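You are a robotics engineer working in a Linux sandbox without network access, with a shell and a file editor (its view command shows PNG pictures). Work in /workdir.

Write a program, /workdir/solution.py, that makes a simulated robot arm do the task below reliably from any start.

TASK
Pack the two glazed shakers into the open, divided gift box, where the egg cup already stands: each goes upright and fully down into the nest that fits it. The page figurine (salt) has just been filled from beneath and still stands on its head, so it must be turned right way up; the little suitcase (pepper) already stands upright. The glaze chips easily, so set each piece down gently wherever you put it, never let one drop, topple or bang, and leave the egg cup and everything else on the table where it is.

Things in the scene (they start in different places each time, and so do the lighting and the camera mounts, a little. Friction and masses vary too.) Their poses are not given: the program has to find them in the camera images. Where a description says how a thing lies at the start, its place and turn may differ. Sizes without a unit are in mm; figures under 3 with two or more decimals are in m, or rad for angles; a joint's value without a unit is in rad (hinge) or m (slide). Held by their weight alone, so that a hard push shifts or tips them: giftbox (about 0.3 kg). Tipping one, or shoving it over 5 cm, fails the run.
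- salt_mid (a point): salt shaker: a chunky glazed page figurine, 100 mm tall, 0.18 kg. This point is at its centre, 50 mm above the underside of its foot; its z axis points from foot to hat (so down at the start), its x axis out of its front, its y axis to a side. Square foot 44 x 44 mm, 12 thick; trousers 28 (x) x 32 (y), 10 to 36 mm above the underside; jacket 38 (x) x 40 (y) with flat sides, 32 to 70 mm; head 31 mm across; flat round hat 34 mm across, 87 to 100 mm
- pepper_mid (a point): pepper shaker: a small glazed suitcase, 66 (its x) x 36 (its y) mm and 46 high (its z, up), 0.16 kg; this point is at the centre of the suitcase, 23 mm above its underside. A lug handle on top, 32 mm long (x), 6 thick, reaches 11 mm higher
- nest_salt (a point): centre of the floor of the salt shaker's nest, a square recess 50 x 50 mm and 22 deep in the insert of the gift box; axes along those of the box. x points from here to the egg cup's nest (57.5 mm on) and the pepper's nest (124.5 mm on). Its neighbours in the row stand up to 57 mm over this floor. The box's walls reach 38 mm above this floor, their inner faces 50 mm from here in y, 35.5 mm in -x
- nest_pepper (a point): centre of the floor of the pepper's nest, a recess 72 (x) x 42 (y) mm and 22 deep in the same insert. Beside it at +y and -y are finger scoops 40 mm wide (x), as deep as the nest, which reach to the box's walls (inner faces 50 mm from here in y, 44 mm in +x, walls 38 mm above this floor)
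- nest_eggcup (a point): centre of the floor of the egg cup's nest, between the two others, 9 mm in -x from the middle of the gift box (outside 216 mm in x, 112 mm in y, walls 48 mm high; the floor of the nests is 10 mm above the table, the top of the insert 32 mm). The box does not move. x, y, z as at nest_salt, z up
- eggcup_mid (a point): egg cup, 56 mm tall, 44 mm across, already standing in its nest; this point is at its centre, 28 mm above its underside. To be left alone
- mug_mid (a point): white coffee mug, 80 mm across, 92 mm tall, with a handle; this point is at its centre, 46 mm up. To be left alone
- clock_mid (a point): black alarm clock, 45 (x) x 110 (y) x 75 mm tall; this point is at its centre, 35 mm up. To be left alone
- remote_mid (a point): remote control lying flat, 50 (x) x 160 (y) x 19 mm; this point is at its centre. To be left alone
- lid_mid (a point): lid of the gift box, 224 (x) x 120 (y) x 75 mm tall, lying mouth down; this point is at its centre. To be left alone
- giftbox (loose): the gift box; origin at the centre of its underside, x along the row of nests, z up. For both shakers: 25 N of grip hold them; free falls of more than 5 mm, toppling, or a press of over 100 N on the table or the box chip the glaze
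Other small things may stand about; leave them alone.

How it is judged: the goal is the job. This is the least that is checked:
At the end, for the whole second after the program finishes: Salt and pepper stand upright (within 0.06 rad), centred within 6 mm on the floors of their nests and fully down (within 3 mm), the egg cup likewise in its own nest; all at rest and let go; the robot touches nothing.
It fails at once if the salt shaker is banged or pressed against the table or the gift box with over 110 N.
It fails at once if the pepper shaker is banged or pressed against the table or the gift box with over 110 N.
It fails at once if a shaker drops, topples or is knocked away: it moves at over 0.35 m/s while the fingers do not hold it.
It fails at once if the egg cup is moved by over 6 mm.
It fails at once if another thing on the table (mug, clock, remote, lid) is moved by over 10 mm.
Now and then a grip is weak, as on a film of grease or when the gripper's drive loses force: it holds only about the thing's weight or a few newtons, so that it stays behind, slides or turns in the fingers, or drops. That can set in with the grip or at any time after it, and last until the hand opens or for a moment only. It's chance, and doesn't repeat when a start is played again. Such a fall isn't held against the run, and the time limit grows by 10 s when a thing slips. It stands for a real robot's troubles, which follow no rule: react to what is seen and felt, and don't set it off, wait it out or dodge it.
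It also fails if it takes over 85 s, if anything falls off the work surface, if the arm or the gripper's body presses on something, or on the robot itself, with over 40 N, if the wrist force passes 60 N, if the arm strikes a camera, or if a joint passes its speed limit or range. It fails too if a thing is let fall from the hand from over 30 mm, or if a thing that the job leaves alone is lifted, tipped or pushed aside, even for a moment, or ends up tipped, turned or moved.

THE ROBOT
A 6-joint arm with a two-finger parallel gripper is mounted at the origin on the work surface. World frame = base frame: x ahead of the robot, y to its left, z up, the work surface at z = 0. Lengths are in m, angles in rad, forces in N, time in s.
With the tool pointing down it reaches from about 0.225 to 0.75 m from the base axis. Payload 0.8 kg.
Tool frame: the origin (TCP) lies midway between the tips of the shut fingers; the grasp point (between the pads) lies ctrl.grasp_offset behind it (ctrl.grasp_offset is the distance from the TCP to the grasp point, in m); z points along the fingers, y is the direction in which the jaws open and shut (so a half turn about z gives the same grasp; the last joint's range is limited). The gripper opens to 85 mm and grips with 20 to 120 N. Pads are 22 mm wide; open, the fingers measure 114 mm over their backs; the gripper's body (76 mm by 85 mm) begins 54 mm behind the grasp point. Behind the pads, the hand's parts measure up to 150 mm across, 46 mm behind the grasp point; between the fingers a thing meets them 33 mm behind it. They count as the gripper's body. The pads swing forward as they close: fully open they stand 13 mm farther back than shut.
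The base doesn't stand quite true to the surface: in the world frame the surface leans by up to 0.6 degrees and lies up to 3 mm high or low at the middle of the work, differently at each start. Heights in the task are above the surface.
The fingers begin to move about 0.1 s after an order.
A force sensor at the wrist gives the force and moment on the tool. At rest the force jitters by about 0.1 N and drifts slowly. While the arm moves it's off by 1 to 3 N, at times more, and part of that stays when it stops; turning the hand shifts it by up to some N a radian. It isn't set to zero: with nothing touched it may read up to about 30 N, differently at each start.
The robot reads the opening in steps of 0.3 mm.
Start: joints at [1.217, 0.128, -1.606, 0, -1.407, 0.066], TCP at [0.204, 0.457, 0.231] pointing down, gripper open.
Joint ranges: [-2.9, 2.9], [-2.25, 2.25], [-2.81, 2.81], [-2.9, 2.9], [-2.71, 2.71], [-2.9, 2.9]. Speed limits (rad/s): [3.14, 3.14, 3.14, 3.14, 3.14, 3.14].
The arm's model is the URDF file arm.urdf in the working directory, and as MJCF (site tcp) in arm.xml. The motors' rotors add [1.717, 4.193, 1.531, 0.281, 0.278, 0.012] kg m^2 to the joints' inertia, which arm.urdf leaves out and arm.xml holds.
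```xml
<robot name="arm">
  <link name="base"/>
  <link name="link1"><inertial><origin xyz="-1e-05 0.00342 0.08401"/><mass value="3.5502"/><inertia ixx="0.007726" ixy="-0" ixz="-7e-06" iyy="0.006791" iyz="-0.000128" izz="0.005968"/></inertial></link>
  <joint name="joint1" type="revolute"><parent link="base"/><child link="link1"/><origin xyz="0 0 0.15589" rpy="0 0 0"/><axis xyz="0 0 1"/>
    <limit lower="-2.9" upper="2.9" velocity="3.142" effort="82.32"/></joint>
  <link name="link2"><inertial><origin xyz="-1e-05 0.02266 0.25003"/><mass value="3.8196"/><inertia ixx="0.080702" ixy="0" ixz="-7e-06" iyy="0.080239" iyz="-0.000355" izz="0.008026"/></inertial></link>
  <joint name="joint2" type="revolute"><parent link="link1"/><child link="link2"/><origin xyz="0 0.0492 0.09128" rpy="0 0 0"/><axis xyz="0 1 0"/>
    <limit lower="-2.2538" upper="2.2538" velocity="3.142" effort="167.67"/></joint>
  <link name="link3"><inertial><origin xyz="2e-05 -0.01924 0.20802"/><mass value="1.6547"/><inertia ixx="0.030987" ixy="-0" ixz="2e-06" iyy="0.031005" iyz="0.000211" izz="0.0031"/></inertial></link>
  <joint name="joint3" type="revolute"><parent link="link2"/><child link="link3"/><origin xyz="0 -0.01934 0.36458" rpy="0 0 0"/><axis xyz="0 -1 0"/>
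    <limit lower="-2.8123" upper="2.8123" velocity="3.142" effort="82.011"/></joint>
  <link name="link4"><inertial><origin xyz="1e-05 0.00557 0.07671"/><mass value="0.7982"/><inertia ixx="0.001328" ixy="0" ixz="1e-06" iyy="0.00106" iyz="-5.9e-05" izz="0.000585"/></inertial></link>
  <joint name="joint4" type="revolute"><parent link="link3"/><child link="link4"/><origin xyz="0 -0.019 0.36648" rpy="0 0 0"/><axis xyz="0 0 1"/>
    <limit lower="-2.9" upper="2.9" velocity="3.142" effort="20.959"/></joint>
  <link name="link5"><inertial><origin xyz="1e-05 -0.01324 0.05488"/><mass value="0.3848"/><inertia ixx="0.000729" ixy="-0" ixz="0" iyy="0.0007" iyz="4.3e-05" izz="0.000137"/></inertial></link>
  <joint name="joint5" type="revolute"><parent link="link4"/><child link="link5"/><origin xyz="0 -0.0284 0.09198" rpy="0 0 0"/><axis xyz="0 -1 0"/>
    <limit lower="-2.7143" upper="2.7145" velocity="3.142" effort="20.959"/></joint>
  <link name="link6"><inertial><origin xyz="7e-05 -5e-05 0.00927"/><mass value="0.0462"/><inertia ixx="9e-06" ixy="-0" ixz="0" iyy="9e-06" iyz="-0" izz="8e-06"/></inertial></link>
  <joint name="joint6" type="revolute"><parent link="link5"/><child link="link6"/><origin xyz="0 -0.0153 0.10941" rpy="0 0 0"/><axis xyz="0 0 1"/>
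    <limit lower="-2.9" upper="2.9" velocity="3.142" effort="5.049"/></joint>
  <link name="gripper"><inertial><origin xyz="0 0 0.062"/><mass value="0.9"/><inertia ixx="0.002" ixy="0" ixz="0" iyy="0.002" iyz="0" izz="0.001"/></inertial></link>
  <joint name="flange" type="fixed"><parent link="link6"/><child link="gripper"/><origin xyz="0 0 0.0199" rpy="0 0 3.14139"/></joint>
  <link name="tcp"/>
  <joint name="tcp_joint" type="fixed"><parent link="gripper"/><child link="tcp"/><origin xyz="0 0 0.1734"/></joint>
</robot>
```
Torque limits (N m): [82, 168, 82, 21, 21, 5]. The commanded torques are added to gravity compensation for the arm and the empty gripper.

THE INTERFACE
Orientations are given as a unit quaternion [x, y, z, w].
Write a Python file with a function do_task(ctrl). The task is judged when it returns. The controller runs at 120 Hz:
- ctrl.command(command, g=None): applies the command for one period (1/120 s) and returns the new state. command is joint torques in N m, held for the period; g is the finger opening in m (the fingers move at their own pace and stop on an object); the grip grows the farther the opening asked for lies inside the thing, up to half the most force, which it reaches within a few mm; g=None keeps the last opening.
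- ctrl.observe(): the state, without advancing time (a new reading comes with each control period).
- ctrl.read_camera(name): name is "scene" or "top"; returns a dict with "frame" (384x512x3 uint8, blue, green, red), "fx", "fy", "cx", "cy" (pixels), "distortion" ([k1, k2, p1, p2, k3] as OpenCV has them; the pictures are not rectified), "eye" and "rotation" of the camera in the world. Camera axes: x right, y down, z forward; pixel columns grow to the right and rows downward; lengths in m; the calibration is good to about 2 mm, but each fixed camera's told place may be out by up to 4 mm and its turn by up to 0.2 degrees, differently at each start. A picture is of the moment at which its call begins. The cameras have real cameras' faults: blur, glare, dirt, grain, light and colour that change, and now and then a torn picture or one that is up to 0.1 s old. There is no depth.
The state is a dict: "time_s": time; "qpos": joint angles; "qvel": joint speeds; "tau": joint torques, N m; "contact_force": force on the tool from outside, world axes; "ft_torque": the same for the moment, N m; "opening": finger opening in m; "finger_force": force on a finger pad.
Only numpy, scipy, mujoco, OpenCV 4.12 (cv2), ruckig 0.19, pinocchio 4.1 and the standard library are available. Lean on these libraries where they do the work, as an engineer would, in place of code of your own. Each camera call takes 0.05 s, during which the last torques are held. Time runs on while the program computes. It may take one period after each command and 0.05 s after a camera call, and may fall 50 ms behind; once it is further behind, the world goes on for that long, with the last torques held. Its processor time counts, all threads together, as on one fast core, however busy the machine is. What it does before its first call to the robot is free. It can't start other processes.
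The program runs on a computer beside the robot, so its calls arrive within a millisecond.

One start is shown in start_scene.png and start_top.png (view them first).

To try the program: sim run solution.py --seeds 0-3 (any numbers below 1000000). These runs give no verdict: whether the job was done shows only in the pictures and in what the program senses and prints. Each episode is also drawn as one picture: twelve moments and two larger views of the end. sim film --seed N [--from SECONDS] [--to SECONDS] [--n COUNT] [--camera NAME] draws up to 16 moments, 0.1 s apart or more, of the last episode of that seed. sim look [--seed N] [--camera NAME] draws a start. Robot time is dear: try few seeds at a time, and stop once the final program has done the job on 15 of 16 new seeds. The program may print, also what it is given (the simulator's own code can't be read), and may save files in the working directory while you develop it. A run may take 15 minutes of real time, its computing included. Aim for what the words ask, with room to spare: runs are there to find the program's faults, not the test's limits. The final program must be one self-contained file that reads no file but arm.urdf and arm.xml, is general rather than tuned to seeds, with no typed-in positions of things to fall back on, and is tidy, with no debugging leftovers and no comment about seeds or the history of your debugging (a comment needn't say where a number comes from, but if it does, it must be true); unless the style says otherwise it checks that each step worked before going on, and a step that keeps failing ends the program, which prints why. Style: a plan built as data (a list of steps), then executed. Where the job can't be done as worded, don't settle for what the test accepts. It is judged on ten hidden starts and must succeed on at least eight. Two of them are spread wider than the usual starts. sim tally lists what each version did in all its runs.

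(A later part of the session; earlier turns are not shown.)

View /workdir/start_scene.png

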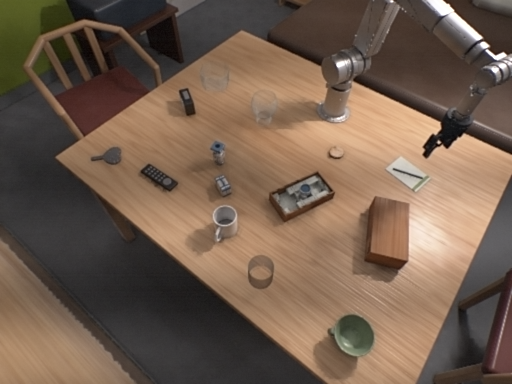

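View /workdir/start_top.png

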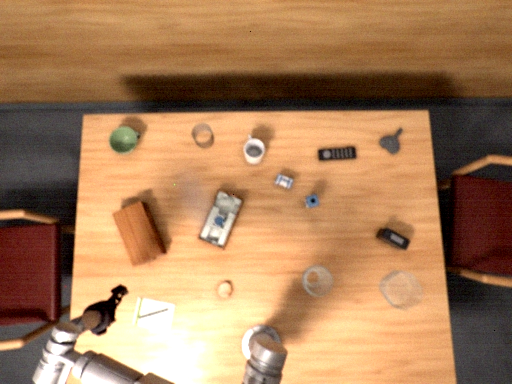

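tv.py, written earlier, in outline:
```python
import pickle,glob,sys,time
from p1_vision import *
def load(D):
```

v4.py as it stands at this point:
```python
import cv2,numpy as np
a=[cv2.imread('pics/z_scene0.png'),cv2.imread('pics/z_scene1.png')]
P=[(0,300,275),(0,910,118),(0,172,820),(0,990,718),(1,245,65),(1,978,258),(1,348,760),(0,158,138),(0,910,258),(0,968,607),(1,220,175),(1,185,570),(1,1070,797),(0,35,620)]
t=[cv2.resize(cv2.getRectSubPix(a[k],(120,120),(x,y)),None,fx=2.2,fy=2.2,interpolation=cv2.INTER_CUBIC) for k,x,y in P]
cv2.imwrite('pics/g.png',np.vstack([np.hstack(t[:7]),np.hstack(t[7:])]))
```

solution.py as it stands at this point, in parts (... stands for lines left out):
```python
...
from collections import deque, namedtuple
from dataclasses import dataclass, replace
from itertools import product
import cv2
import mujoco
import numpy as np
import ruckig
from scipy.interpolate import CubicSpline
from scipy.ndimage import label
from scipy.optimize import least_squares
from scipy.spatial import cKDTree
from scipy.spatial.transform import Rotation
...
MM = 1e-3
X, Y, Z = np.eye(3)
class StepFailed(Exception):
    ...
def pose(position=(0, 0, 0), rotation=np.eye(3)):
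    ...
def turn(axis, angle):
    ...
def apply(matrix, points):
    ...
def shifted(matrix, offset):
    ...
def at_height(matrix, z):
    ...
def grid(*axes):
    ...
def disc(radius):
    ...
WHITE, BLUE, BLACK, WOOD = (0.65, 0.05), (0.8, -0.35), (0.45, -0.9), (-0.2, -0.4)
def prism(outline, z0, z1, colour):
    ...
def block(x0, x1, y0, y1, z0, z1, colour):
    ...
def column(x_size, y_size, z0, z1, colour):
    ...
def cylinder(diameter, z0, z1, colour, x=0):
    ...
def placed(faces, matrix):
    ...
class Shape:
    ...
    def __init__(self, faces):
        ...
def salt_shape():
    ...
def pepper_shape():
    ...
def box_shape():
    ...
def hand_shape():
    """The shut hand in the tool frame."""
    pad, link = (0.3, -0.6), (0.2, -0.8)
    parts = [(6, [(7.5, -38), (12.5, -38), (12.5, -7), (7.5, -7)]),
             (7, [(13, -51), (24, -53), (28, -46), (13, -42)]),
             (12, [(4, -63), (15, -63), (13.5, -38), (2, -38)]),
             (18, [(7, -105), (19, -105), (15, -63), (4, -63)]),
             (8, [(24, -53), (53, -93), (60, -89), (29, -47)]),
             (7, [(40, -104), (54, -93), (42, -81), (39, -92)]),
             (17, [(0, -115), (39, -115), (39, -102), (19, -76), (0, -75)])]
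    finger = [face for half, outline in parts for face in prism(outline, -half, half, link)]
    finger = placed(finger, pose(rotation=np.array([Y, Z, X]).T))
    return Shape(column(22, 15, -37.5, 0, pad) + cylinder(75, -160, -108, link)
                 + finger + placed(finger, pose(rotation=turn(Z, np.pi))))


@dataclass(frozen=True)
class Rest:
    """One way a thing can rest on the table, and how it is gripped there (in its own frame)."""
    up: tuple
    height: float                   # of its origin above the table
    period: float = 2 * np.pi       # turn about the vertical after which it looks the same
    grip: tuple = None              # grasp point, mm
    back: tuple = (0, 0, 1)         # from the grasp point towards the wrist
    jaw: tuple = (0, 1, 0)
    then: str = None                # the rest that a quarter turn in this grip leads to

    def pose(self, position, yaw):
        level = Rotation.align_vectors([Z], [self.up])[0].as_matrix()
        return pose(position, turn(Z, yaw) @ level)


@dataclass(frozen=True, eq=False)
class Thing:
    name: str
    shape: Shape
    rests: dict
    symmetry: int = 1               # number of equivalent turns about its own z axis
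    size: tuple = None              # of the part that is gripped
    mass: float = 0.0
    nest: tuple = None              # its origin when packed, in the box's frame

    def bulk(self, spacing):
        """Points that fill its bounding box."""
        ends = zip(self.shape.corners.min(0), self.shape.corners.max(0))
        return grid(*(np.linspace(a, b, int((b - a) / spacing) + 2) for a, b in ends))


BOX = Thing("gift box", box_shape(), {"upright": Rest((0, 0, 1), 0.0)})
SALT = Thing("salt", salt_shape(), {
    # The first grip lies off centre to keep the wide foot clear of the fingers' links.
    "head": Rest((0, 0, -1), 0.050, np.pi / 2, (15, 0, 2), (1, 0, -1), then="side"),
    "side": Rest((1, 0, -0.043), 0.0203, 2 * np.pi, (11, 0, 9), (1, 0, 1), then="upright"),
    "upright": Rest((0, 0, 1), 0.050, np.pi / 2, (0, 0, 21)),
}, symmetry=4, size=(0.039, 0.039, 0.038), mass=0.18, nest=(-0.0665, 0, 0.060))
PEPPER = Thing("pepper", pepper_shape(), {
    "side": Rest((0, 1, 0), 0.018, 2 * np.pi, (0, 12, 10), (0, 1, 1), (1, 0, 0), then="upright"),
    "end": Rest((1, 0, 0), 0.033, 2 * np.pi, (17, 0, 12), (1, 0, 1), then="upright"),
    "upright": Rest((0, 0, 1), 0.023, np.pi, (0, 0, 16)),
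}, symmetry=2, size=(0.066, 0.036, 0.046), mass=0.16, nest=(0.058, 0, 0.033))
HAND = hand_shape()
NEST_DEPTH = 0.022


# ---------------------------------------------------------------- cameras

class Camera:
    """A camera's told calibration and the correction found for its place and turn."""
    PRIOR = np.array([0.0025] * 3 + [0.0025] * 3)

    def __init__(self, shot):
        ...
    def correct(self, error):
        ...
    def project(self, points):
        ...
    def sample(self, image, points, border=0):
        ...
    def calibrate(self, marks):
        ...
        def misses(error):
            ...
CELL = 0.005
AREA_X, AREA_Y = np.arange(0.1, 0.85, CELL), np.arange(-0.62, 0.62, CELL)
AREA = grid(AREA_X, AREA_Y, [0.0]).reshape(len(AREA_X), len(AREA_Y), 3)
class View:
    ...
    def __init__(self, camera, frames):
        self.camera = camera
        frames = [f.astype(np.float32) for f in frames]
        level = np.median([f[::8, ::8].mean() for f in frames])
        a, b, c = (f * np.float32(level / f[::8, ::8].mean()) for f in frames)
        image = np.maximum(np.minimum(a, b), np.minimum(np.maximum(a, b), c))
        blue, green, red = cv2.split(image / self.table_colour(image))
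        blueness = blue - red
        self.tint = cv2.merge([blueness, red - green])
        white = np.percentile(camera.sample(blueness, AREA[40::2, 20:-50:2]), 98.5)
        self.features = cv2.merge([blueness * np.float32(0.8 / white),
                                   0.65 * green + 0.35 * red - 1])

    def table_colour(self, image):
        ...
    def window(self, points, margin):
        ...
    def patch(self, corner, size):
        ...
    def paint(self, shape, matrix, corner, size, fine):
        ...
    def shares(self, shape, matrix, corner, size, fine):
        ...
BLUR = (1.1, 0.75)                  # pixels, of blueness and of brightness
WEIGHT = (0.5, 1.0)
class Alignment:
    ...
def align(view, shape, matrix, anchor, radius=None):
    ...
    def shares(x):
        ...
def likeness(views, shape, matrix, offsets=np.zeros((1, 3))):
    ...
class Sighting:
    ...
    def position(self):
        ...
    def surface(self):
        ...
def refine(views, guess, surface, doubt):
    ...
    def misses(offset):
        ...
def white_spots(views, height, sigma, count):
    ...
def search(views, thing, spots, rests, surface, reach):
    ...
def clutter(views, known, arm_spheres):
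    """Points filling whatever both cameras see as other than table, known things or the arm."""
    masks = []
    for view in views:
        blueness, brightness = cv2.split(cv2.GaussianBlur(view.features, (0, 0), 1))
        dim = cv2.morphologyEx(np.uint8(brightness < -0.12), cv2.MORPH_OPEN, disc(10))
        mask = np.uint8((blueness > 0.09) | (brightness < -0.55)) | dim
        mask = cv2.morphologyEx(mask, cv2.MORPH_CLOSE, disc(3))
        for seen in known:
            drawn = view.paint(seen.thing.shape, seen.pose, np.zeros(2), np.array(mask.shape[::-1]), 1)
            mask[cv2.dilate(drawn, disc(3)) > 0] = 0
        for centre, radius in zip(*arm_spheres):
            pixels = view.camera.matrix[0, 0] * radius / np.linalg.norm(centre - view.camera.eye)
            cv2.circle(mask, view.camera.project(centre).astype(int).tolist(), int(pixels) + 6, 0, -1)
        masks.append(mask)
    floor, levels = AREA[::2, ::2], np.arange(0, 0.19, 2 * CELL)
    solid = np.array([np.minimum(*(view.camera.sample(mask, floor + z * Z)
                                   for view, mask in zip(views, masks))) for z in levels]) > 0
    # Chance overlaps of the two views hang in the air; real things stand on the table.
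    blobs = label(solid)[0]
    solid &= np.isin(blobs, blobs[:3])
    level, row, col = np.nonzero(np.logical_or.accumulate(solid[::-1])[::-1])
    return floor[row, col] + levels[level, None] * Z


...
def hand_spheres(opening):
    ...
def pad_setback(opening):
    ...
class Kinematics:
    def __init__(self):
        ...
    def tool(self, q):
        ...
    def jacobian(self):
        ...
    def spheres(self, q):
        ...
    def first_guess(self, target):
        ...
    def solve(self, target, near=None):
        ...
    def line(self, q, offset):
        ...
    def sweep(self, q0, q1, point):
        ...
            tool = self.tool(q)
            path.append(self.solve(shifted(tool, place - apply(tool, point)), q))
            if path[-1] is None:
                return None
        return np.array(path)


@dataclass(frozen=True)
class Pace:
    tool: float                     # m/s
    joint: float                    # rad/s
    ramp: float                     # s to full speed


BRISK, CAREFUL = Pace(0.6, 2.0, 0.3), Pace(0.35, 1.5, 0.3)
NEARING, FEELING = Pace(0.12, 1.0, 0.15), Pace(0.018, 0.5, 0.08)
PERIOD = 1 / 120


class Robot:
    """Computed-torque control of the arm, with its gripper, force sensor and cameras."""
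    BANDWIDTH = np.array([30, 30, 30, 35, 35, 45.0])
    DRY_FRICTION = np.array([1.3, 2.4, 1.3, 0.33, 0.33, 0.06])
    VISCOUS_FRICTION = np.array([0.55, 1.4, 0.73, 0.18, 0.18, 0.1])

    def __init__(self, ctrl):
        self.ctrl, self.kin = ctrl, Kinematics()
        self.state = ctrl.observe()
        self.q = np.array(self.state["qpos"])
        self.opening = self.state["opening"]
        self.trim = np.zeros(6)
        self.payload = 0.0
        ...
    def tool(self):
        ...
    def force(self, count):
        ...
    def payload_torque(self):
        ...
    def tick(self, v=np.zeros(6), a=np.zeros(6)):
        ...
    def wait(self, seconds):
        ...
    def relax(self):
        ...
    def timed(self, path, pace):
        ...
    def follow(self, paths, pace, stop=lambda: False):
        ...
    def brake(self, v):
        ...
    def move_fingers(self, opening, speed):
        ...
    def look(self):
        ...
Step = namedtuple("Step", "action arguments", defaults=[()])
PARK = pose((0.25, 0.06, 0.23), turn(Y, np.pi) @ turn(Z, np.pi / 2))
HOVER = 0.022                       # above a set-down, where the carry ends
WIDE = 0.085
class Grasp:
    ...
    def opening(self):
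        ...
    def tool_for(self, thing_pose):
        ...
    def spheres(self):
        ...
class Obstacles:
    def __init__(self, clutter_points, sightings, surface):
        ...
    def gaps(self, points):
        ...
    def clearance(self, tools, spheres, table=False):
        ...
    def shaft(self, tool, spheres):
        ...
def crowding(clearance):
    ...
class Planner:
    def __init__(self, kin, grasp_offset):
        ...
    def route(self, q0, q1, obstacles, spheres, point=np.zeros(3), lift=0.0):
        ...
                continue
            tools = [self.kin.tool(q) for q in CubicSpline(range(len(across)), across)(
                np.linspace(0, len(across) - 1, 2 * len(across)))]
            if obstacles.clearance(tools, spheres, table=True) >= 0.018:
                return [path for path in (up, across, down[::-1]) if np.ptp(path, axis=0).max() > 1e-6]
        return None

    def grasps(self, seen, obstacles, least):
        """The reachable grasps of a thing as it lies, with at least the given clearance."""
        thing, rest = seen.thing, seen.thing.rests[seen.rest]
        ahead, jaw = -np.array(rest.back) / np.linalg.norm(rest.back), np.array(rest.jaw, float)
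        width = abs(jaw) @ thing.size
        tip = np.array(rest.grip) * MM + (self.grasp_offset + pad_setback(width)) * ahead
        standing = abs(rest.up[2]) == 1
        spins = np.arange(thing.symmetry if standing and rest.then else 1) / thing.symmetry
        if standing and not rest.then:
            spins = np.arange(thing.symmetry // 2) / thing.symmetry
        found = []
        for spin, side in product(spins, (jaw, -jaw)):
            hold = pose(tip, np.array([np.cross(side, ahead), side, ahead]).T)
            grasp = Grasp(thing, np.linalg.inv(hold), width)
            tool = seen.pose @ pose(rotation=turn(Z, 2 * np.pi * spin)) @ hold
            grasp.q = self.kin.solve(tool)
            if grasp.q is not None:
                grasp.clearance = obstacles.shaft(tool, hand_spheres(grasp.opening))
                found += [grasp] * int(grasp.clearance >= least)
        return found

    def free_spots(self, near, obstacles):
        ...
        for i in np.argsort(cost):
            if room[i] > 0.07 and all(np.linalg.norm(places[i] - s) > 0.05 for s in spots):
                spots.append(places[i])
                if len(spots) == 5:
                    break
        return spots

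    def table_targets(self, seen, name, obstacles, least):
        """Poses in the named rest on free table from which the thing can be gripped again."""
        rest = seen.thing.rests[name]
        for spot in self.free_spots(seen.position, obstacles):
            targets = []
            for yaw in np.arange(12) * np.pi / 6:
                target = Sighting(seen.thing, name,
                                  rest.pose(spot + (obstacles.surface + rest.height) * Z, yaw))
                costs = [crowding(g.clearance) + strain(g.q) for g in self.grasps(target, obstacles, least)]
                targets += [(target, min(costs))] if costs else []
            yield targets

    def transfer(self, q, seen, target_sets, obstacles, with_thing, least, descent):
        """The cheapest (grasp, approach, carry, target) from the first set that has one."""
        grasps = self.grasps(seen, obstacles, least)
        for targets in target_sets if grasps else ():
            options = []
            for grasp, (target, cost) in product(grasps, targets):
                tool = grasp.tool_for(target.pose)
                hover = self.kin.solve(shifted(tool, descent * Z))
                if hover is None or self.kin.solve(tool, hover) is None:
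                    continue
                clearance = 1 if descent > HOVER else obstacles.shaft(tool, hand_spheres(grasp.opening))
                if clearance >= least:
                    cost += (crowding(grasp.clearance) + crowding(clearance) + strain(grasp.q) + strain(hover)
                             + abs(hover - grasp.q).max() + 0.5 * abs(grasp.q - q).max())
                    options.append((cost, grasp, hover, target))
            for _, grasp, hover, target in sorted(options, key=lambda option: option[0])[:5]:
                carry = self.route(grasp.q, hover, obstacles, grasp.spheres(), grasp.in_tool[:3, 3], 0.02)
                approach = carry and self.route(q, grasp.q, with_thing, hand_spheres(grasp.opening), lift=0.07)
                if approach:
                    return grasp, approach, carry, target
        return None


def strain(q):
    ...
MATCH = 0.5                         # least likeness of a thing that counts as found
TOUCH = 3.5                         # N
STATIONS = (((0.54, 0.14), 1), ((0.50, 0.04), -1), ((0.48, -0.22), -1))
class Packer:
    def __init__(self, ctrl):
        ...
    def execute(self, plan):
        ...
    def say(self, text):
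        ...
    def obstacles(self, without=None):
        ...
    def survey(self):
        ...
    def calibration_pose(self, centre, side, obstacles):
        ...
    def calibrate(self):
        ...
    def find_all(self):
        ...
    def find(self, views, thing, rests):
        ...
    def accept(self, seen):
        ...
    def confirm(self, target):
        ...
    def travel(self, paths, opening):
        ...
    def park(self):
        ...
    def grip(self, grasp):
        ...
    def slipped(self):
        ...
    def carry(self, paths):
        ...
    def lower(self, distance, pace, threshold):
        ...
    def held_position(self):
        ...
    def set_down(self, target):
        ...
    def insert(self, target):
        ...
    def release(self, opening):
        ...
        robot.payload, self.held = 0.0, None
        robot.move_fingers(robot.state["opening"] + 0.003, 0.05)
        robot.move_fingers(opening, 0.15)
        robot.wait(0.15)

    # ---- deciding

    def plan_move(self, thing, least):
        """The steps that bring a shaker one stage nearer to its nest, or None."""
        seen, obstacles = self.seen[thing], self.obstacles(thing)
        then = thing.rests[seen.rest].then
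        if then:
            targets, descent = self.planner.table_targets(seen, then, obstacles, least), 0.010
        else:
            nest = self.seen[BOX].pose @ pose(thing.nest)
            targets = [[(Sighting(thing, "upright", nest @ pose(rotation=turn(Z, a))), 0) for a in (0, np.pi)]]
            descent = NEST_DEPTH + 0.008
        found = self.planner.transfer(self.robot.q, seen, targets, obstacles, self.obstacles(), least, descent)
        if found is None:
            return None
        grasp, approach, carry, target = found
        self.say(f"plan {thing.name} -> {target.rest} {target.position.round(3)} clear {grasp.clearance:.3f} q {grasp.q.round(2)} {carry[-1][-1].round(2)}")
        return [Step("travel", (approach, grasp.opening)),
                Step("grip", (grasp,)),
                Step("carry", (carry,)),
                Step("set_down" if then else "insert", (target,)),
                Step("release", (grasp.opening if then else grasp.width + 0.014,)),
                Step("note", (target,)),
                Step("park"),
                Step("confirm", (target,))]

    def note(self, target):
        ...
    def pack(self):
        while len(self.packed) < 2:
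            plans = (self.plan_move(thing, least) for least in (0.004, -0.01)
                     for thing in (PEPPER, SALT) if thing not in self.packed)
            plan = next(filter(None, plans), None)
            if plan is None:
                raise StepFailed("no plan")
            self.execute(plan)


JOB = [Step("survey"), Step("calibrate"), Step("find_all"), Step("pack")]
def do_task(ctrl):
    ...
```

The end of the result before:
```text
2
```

```bash
cd /workdir; cat p1_vision.py p2_rest.py > solution.py; rm p1_vision.py p2_rest.py
cat > ed.py <<'E'
class Ed:
    def __init__(s): s.t=open('solution.py').read()
    def r(s,a,b):
        assert s.t.count(a)==1,(s.t.count(a),a); s.t=s.t.replace(a,b)
    def span(s,a,b,new):
        i=s.t.index(a); j=s.t.index(b,i) if b else len(s.t); s.t=s.t[:i]+new+s.t[j:]
    def save(s): open('solution.py','w').write(s.t)
E
python - <<'E'
from ed import Ed
e=Ed()
e.span("@dataclass(frozen=True)\nclass Rest","    def pose(self, position",'''@dataclass(frozen=True)
class Grip:
    """Where the hand holds a thing, in the thing's own frame."""
    point: tuple                    # grasp point, mm
    back: tuple                     # from there towards the wrist
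    width: float
    jaw: tuple = (0, 1, 0)


@dataclass(frozen=True)
class Rest:
    """One way a thing can rest on the table."""
    up: tuple                       # in its own frame
    height: float                   # of its origin above the table
    period: float = 2 * np.pi       # turn about the vertical after which it looks the same
    lifting: Grip = None            # from straight above
    turning: Grip = None            # leaning, for a quarter turn ...
    then: str = None                # ... into this rest

''')
e.r('''    symmetry: int = 1               # number of equivalent turns about its own z axis
    size: tuple = None              # of the part that is gripped
''','')
e.span('SALT = Thing(','HAND =','''SALT = Thing("salt", salt_shape(), {
    # The turning grip lies off centre to keep the wide foot clear of the fingers' links.
    "head": Rest((0, 0, -1), 0.050, np.pi / 2, Grip((0, 0, -46), (0, 0, -1), 0.044),
                 Grip((15, 0, 2), (1, 0, -1), 0.039), "side"),
    "side": Rest((1, 0, -0.043), 0.0203, 2 * np.pi, Grip((8, 0, 0), (1, 0, 0), 0.039),
                 Grip((11, 0, 9), (1, 0, 1), 0.039), "upright"),
    "upright": Rest((0, 0, 1), 0.050, np.pi / 2, Grip((0, 0, 21), (0, 0, 1), 0.039)),
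}, mass=0.18, nest=(-0.0665, 0, 0.060))
PEPPER = Thing("pepper", pepper_shape(), {
    "side": Rest((0, 1, 0), 0.018, 2 * np.pi, Grip((0, 10, 0), (0, 1, 0), 0.066, (1, 0, 0)),
                 Grip((0, 12, 10), (0, 1, 1), 0.066, (1, 0, 0)), "upright"),
    "end": Rest((1, 0, 0), 0.033, 2 * np.pi, Grip((18, 0, 0), (1, 0, 0), 0.036),
                Grip((17, 0, 12), (1, 0, 1), 0.036), "upright"),
    "upright": Rest((0, 0, 1), 0.023, np.pi, Grip((0, 0, 16), (0, 0, 1), 0.036)),
}, mass=0.16, nest=(0.058, 0, 0.033))
''')
e.r("        self.tint = cv2.merge([blueness, red - green])\n","        self.redness = red - green\n")
e.r("dim = cv2.morphologyEx(np.uint8(brightness < -0.12), cv2.MORPH_OPEN, disc(10))","wooden = np.uint8((brightness < -0.12) | (cv2.blur(view.redness, (5, 5)) > 0.05))")
e.r("(brightness < -0.55)) | dim","(brightness < -0.55))\n        mask |= cv2.morphologyEx(wooden, cv2.MORPH_OPEN, disc(10))")
e.r("    blobs = label(solid)[0]\n","    solid &= cv2.dilate(np.uint8(solid[:3].any(0)), disc(1)) > 0\n    blobs = label(solid)[0]\n")
e.span("    def grasps(","            grasp.q = self.kin.solve(tool)",'''    def grasps(self, seen, grip, obstacles, least):
        """The reachable ways to take a thing in this grip with at least the given clearance."""
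        ahead, jaw = -np.array(grip.back) / np.linalg.norm(grip.back), np.array(grip.jaw, float)
        tip = np.array(grip.point) * MM + (self.grasp_offset + pad_setback(grip.width)) * ahead
        period = seen.thing.rests[seen.rest].period
        spins = np.arange(0, np.pi if abs(ahead[2]) == 1 else 2 * np.pi, period)
        found = []
        for spin, side in product(spins, (jaw, -jaw)):
            hold = pose(tip, np.array([np.cross(side, ahead), side, ahead]).T)
            grasp = Grasp(seen.thing, np.linalg.inv(hold), grip.width)
            tool = seen.pose @ pose(rotation=turn(Z, spin)) @ hold
''')
e.r('''                costs = [crowding(g.clearance) + strain(g.q) for g in self.grasps(target, obstacles, least)]
''','''                grasps = self.grasps(target, rest.turning or rest.lifting, obstacles, 0.004)
                costs = [crowding(g.clearance) + strain(g.q) for g in grasps]
''')
e.r("name, obstacles, least):","name, obstacles):")
e.r("def transfer(self, q, seen, target_sets","def transfer(self, q, seen, grip, target_sets")
e.r("self.grasps(seen, obstacles, least)","self.grasps(seen, grip, obstacles, least)")
e.span("    def plan_move(","        if found is None",'''    def plan_move(self, thing, least, aside=False):
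        """The steps that bring a shaker one stage nearer to its nest (or only aside), or None."""
        seen, obstacles = self.seen[thing], self.obstacles(thing)
        rest = thing.rests[seen.rest]
        then, grip = (seen.rest, rest.lifting) if aside else (rest.then, rest.turning or rest.lifting)
        if then:
            targets, descent = self.planner.table_targets(seen, then, obstacles), 0.010
        else:
            nest = self.seen[BOX].pose @ pose(thing.nest)
            targets = [[(Sighting(thing, "upright", nest @ pose(rotation=turn(Z, a))), 0) for a in (0, np.pi)]]
            descent = NEST_DEPTH + 0.008
        found = self.planner.transfer(self.robot.q, seen, grip, targets, obstacles, self.obstacles(), least, descent)
''')
e.r("self.plan_move(thing, least) for least in (0.004, -0.01)","self.plan_move(thing, least, aside) for least in (0.004, -0.01) for aside in (False, True)")
e.save()
E
OMP_NUM_THREADS=1 python to.py | grep -B4 "NO PLAN"
cat > dev_tail.py <<'E'

import pickle,time as _t
LOG=[];SHOTS=[];EV=[]
_do=do_task
class Spy:
    def __init__(s,c): s.c=c; s.grasp_offset=c.grasp_offset
    def observe(s): return s.c.observe()
    def command(s,t,g=None):
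        r=s.c.command(t,g); LOG.append(np.r_[r['time_s'],r['qpos'],r['contact_force'],r['ft_torque'],r['opening'],r['finger_force'],g]); return r
    def read_camera(s,n):
        r=s.c.read_camera(n); SHOTS.append((n,r,s.c.observe()['qpos'],s.c.observe()['time_s'])); return r
_ex=Packer.execute
def ex(self,plan):
    global P
    P=self
    for st in plan:
        EV.append((self.robot.ctrl.observe()['time_s'],st.action,[(a.thing.name,a.rest,a.pose) for a in st.arguments if isinstance(a,Sighting)],{t.name:(s.rest,s.pose) for t,s in self.seen.items()},self.held and (self.held.thing.name,self.held.in_tool))); _ex(self,[st])
Packer.execute=ex
def do_task(ctrl):
    try: _do(Spy(ctrl))
    finally:
        n='data/run_%d.pkl'%(_t.time_ns()//1000000%10**9); print(n)
        pickle.dump(dict(log=np.array(LOG),shots=SHOTS,ev=EV,cams={k:(c.eye,c.rotation) for k,c in P.robot.cameras.items()}),open(n,'wb'))
E
cat > run.sh <<'E'
cat solution.py dev_tail.py > dev.py; sim run dev.py --seeds $1 > last.txt 2>&1; cat last.txt >> all.txt; cat last.txt
E
bash run.sh 0-1
```

```text
seed 0: ran (38.12 s, 1.59 s of it while the program computed)
  peaks (forces smoothed over 0.04 s; joint_speed as a share of its limit): {'wrist_N': 14.52, 'joint_speed': 0.64}
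  printed:
      6.1 s  calibrated a camera, worst miss 0.8 sigma
      6.1 s  calibrated a camera, worst miss 1.2 sigma
      6.5 s  gift box: upright at [ 0.6462  0.0923 -0.0016], likeness 0.78
      6.8 s  salt: head at [ 0.6065 -0.1799  0.051 ], likeness 0.82
      7.1 s  pepper: upright at [ 0.4943 -0.3214  0.0214], likeness 0.66
      7.2 s  plan pepper -> upright [0.695 0.06  0.031] clear 0.050 q [-0.52  0.56 -1.54  0.   -1.03 -0.93] [ 0.13  0.8  -1.09  0.   -1.26 -2.43]
      9.3 s  grip 35.1 59.0
     13.6 s  touch [-0.649  0.545  0.758  0.098  0.106 -0.001] at 4.8
     16.2 s  in nest 0.41 [ 0.3 -0.2  0.9]
     16.3 s  plan salt -> side [ 0.55  -0.155  0.019] clear 0.044 q [-0.58  0.5  -1.75  1.06 -0.81 -1.84] [ 0.05  0.79 -1.41 -0.61 -1.43 -0.75]
     18.9 s  grip 37.0 60.0
     21.8 s  touch [ 0.127  0.114  0.72  -0.074  0.039  0.009] at 4.6
     24.2 s  moved [-1.6  2.1 -0.7]
     24.2 s  salt: side at [ 0.5484 -0.1529  0.0181], likeness 0.68
     24.3 s  plan salt -> upright [ 0.55  -0.155  0.048] clear 0.031 q [-0.63  0.64 -1.62  0.92 -1.17 -2.16] [ 0.08  0.8  -1.37 -0.62 -1.51 -0.75]
     26.8 s  grip 37.4 59.9
     29.4 s  touch [-0.172 -0.191  0.873 -0.05   0.04   0.003] at 4.5
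     31.8 s  moved [2.2 2.9 1. ]
     31.8 s  salt: upright at [ 0.5522 -0.1521  0.0495], likeness 0.74
     31.9 s  plan salt -> upright [0.591 0.129 0.058] clear 0.050 q [-0.21  0.48 -1.59  0.   -1.08  0.15] [ 0.27  0.51 -1.44  0.   -1.18  0.85]
     34.2 s  grip 41.2 54.2
     36.7 s  touch [-0.486  0.225  1.539  0.047  0.038  0.007] at 25.2
     36.7 s  giving up: rim
    data/run_220703077.pkl
seed 1: ran (41.93 s, 1.31 s of it while the program computed)
  peaks (forces smoothed over 0.04 s; joint_speed as a share of its limit): {'wrist_N': 11.67, 'joint_speed': 0.64}
  printed:
      4.8 s  calibrated a camera, worst miss 1.5 sigma
      4.8 s  calibrated a camera, worst miss 0.7 sigma
      5.2 s  gift box: upright at [ 0.6204  0.2184 -0.0044], likeness 0.77
      5.4 s  salt: head at [ 0.5569 -0.3137  0.0507], likeness 0.80
      5.7 s  pepper: upright at [ 0.6701 -0.2211  0.0203], likeness 0.62
      5.7 s  plan pepper -> upright [0.67  0.248 0.029] clear 0.021 q [-0.27  0.86 -1.08  0.   -1.2  -1.91] [ 0.4   0.85 -1.01  0.   -1.28 -0.14]
      7.7 s  grip 35.1 59.1
     12.1 s  touch [ 0.316 -0.157  1.509 -0.052  0.006  0.002] at 1.9
     14.8 s  in nest 0.32 [-0.4 -1.1  1.1]
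     14.9 s  plan salt -> side [ 0.55  -0.32   0.016] clear 0.035 q [-0.81  0.56 -1.66  1.01 -0.91  1.26] [-0.21  0.62 -1.72 -1.   -0.91  2.05]
     17.7 s  grip 37.0 59.8
     20.8 s  touch [-0.193 -0.112  0.94  -0.074  0.007  0.001] at 6.0
     23.3 s  moved [ 2.2 -0.9 -2.5]
     23.3 s  salt: side at [ 0.5522 -0.3209  0.0134], likeness 0.67
     23.5 s  plan salt -> upright [ 0.55  -0.32   0.046] clear 0.050 q [-0.74  1.22 -0.65  0.59 -1.86  0.81] [-0.17  0.83 -1.32 -0.74 -1.38  2.22]
     26.3 s  grip 37.4 59.5
     28.7 s  touch [-0.343  0.132  0.849 -0.058  0.047 -0.002] at 6.9
     31.4 s  moved [2.3 5.5 5.3]
     31.4 s  salt: upright at [ 0.5523 -0.3145  0.0509], likeness 0.74
     31.4 s  plan salt -> upright [0.563 0.184 0.056] clear 0.050 q [-0.47  0.63 -1.36  0.   -1.15  0.14] [ 0.37  0.49 -1.49  0.   -1.17 -0.17]
     34.2 s  grip 39.0 58.0
     38.3 s  touch [ 0.296  0.037  0.796  0.03   0.014 -0.01 ] at 5.7
     40.5 s  in nest 0.31 [-1.  -2.3 -0.5]
    data/run_220707558.pkl
seed 0 drawn, picture: /workdir/pics/film_16_0.png
seed 1 drawn, picture: /workdir/pics/film_16_1.png
2 run
```

View /workdir/pics/film_16_0.png

```bash
cd /workdir; cat > pl.py <<'E'
import pickle,sys,numpy as np,cv2
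from solution import *
np.set_printoptions(precision=3,suppress=True,linewidth=170)
def plot(f,t0=0,t1=99,W=1800):
    D=pickle.load(open(f,'rb')); L=D['log']; L=L[(L[:,0]>t0)&(L[:,0]<t1)]; K=Kinematics()
    z=np.array([K.tool(q)[2,3] for q in L[:,1:7]])
    im=np.full((900,W,3),255,np.uint8); x=(L[:,0]-L[0,0])/(L[-1,0]-L[0,0])*(W-1)
    def ln(y,y0,sc,c): cv2.polylines(im,[np.c_[x,y0-y*sc].astype(np.int32)],False,c,1); cv2.line(im,(0,y0),(W,y0),(200,200,200))
    F=L[:,7:13]-np.median(L[:,7:13],0)
    for k,c in enumerate(((0,0,255),(0,160,0),(255,0,0))): ln(F[:,k],200,15,c); ln(F[:,3+k],430,300,c)
    ln(L[:,13],700,2000,(0,0,0)); ln(L[:,14],700,2,(0,0,255)); ln(z,890,700,(255,0,0))
    for e in D['ev']:
        u=int((e[0]-L[0,0])/(L[-1,0]-L[0,0])*W); cv2.line(im,(u,0),(u,900),(220,220,220)); cv2.putText(im,'%s %.1f'%(e[1],e[0]),(u,15+hash(e[1])%5*14),0,.4,(0,0,0))
    cv2.imwrite('pics/p.png',im)
def views(D):
    S=D['shots']; out=[]
    for i in range(0,len(S),6):
        V=[]
        for k in (0,1):
            c=Camera(S[i+k][1]); c.eye,c.rotation=D['cams'][S[i+k][0]]; V.append(View(c,[S[i+k+2*j][1]['frame'] for j in range(3)]))
        out.append((S[i][3],V,S[i][2],[np.median([S[i+k+2*j][1]['frame'] for j in range(3)],0).astype(np.uint8) for k in (0,1)]))
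    return out
if __name__=='__main__': plot(sys.argv[1],*map(float,sys.argv[2:]))
E
python pl.py data/run_220703077.pkl 8
cat > v6.py <<'E'
from pl import *
from tv import overlay
rows=[]
for f in sys.argv[1:]:
    D=pickle.load(open(f,'rb')); VS=views(D)
    for e in D['ev']:
        if e[1]=='confirm':
            n,r,m=e[2][0]; th=SALT if n=='salt' else PEPPER
            t,V,q,_=[v for v in VS if v[0]>=e[0]][0]; s=refine(V,Sighting(th,r,m),m[2,3]-th.rests[r].height,.003)
            rows.append(np.hstack([overlay(v,th.shape,s.pose,20,220) for v in V]))
if len(rows)%2: rows.append(rows[0]*0)
cv2.imwrite('pics/g.png',np.vstack([np.hstack(rows[i:i+2]) for i in range(0,len(rows),2)]))
E
python v6.py data/run_2207*; sim tally | tail -3
```

View /workdir/pics/p.png

View /workdir/pics/g.png

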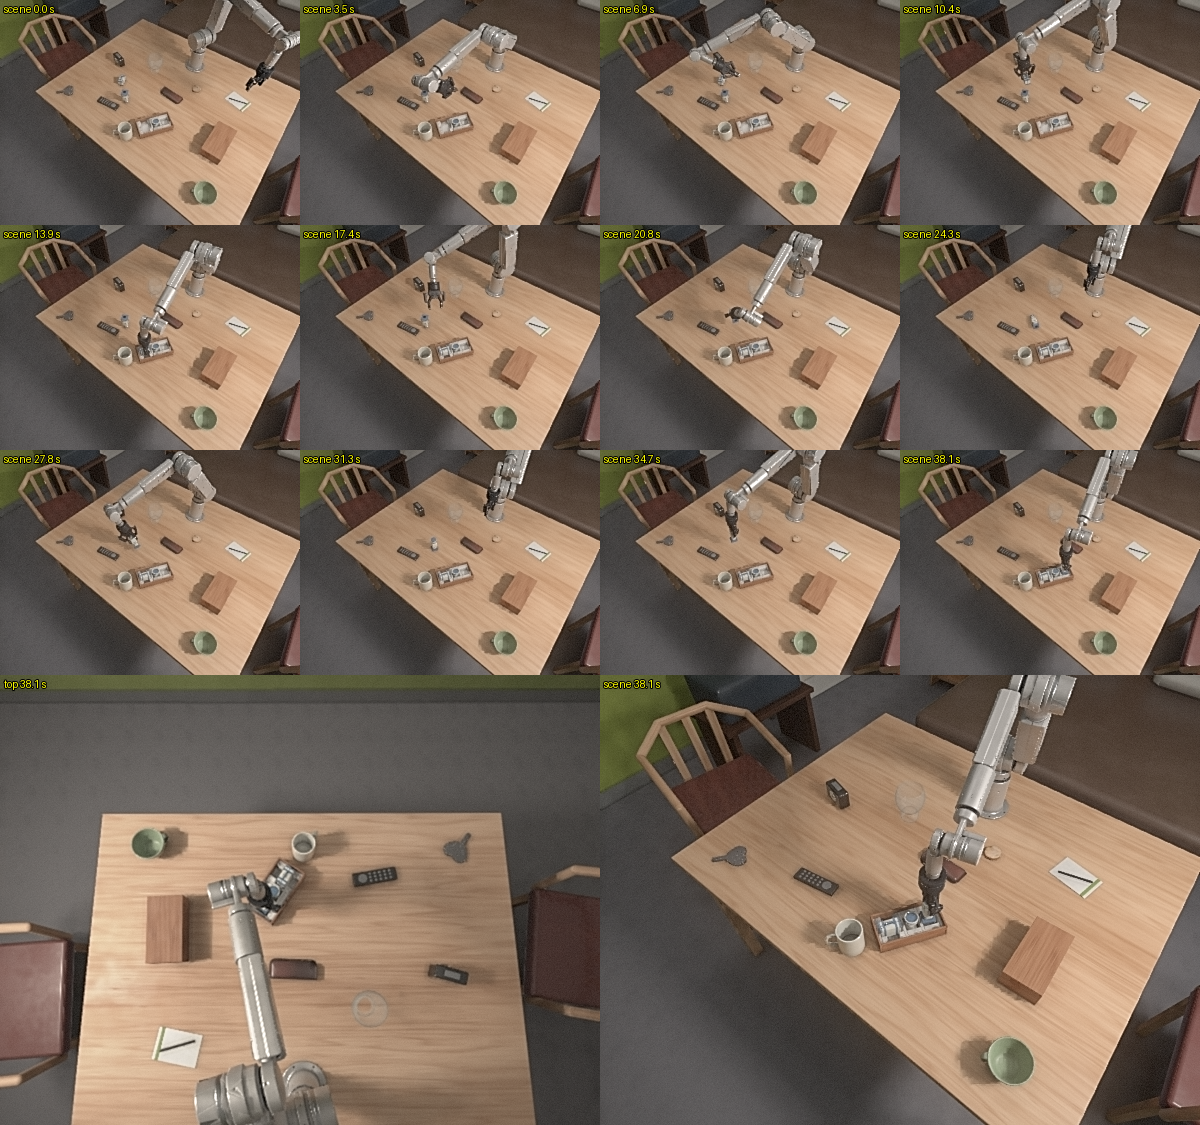

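```text
version 3, t2.py: 1 runs, on seeds 4; peak wrist force 2 N, highest fall 0 mm, largest shift of a thing to be left alone 0 mm
version 4, dev.py: 2 runs, on seeds 0-1; peak wrist force 14 N, highest fall 0 mm, largest shift of a thing to be left alone 0 mm
The program as it stands hasn't run.
Traceback (most recent call last):
  File "/workdir/v6.py", line 2, in <module>
    from tv import overlay
  File "/workdir/tv.py", line 2, in <module>
    from p1_vision import *
ModuleNotFoundError: No module named 'p1_vision'
```

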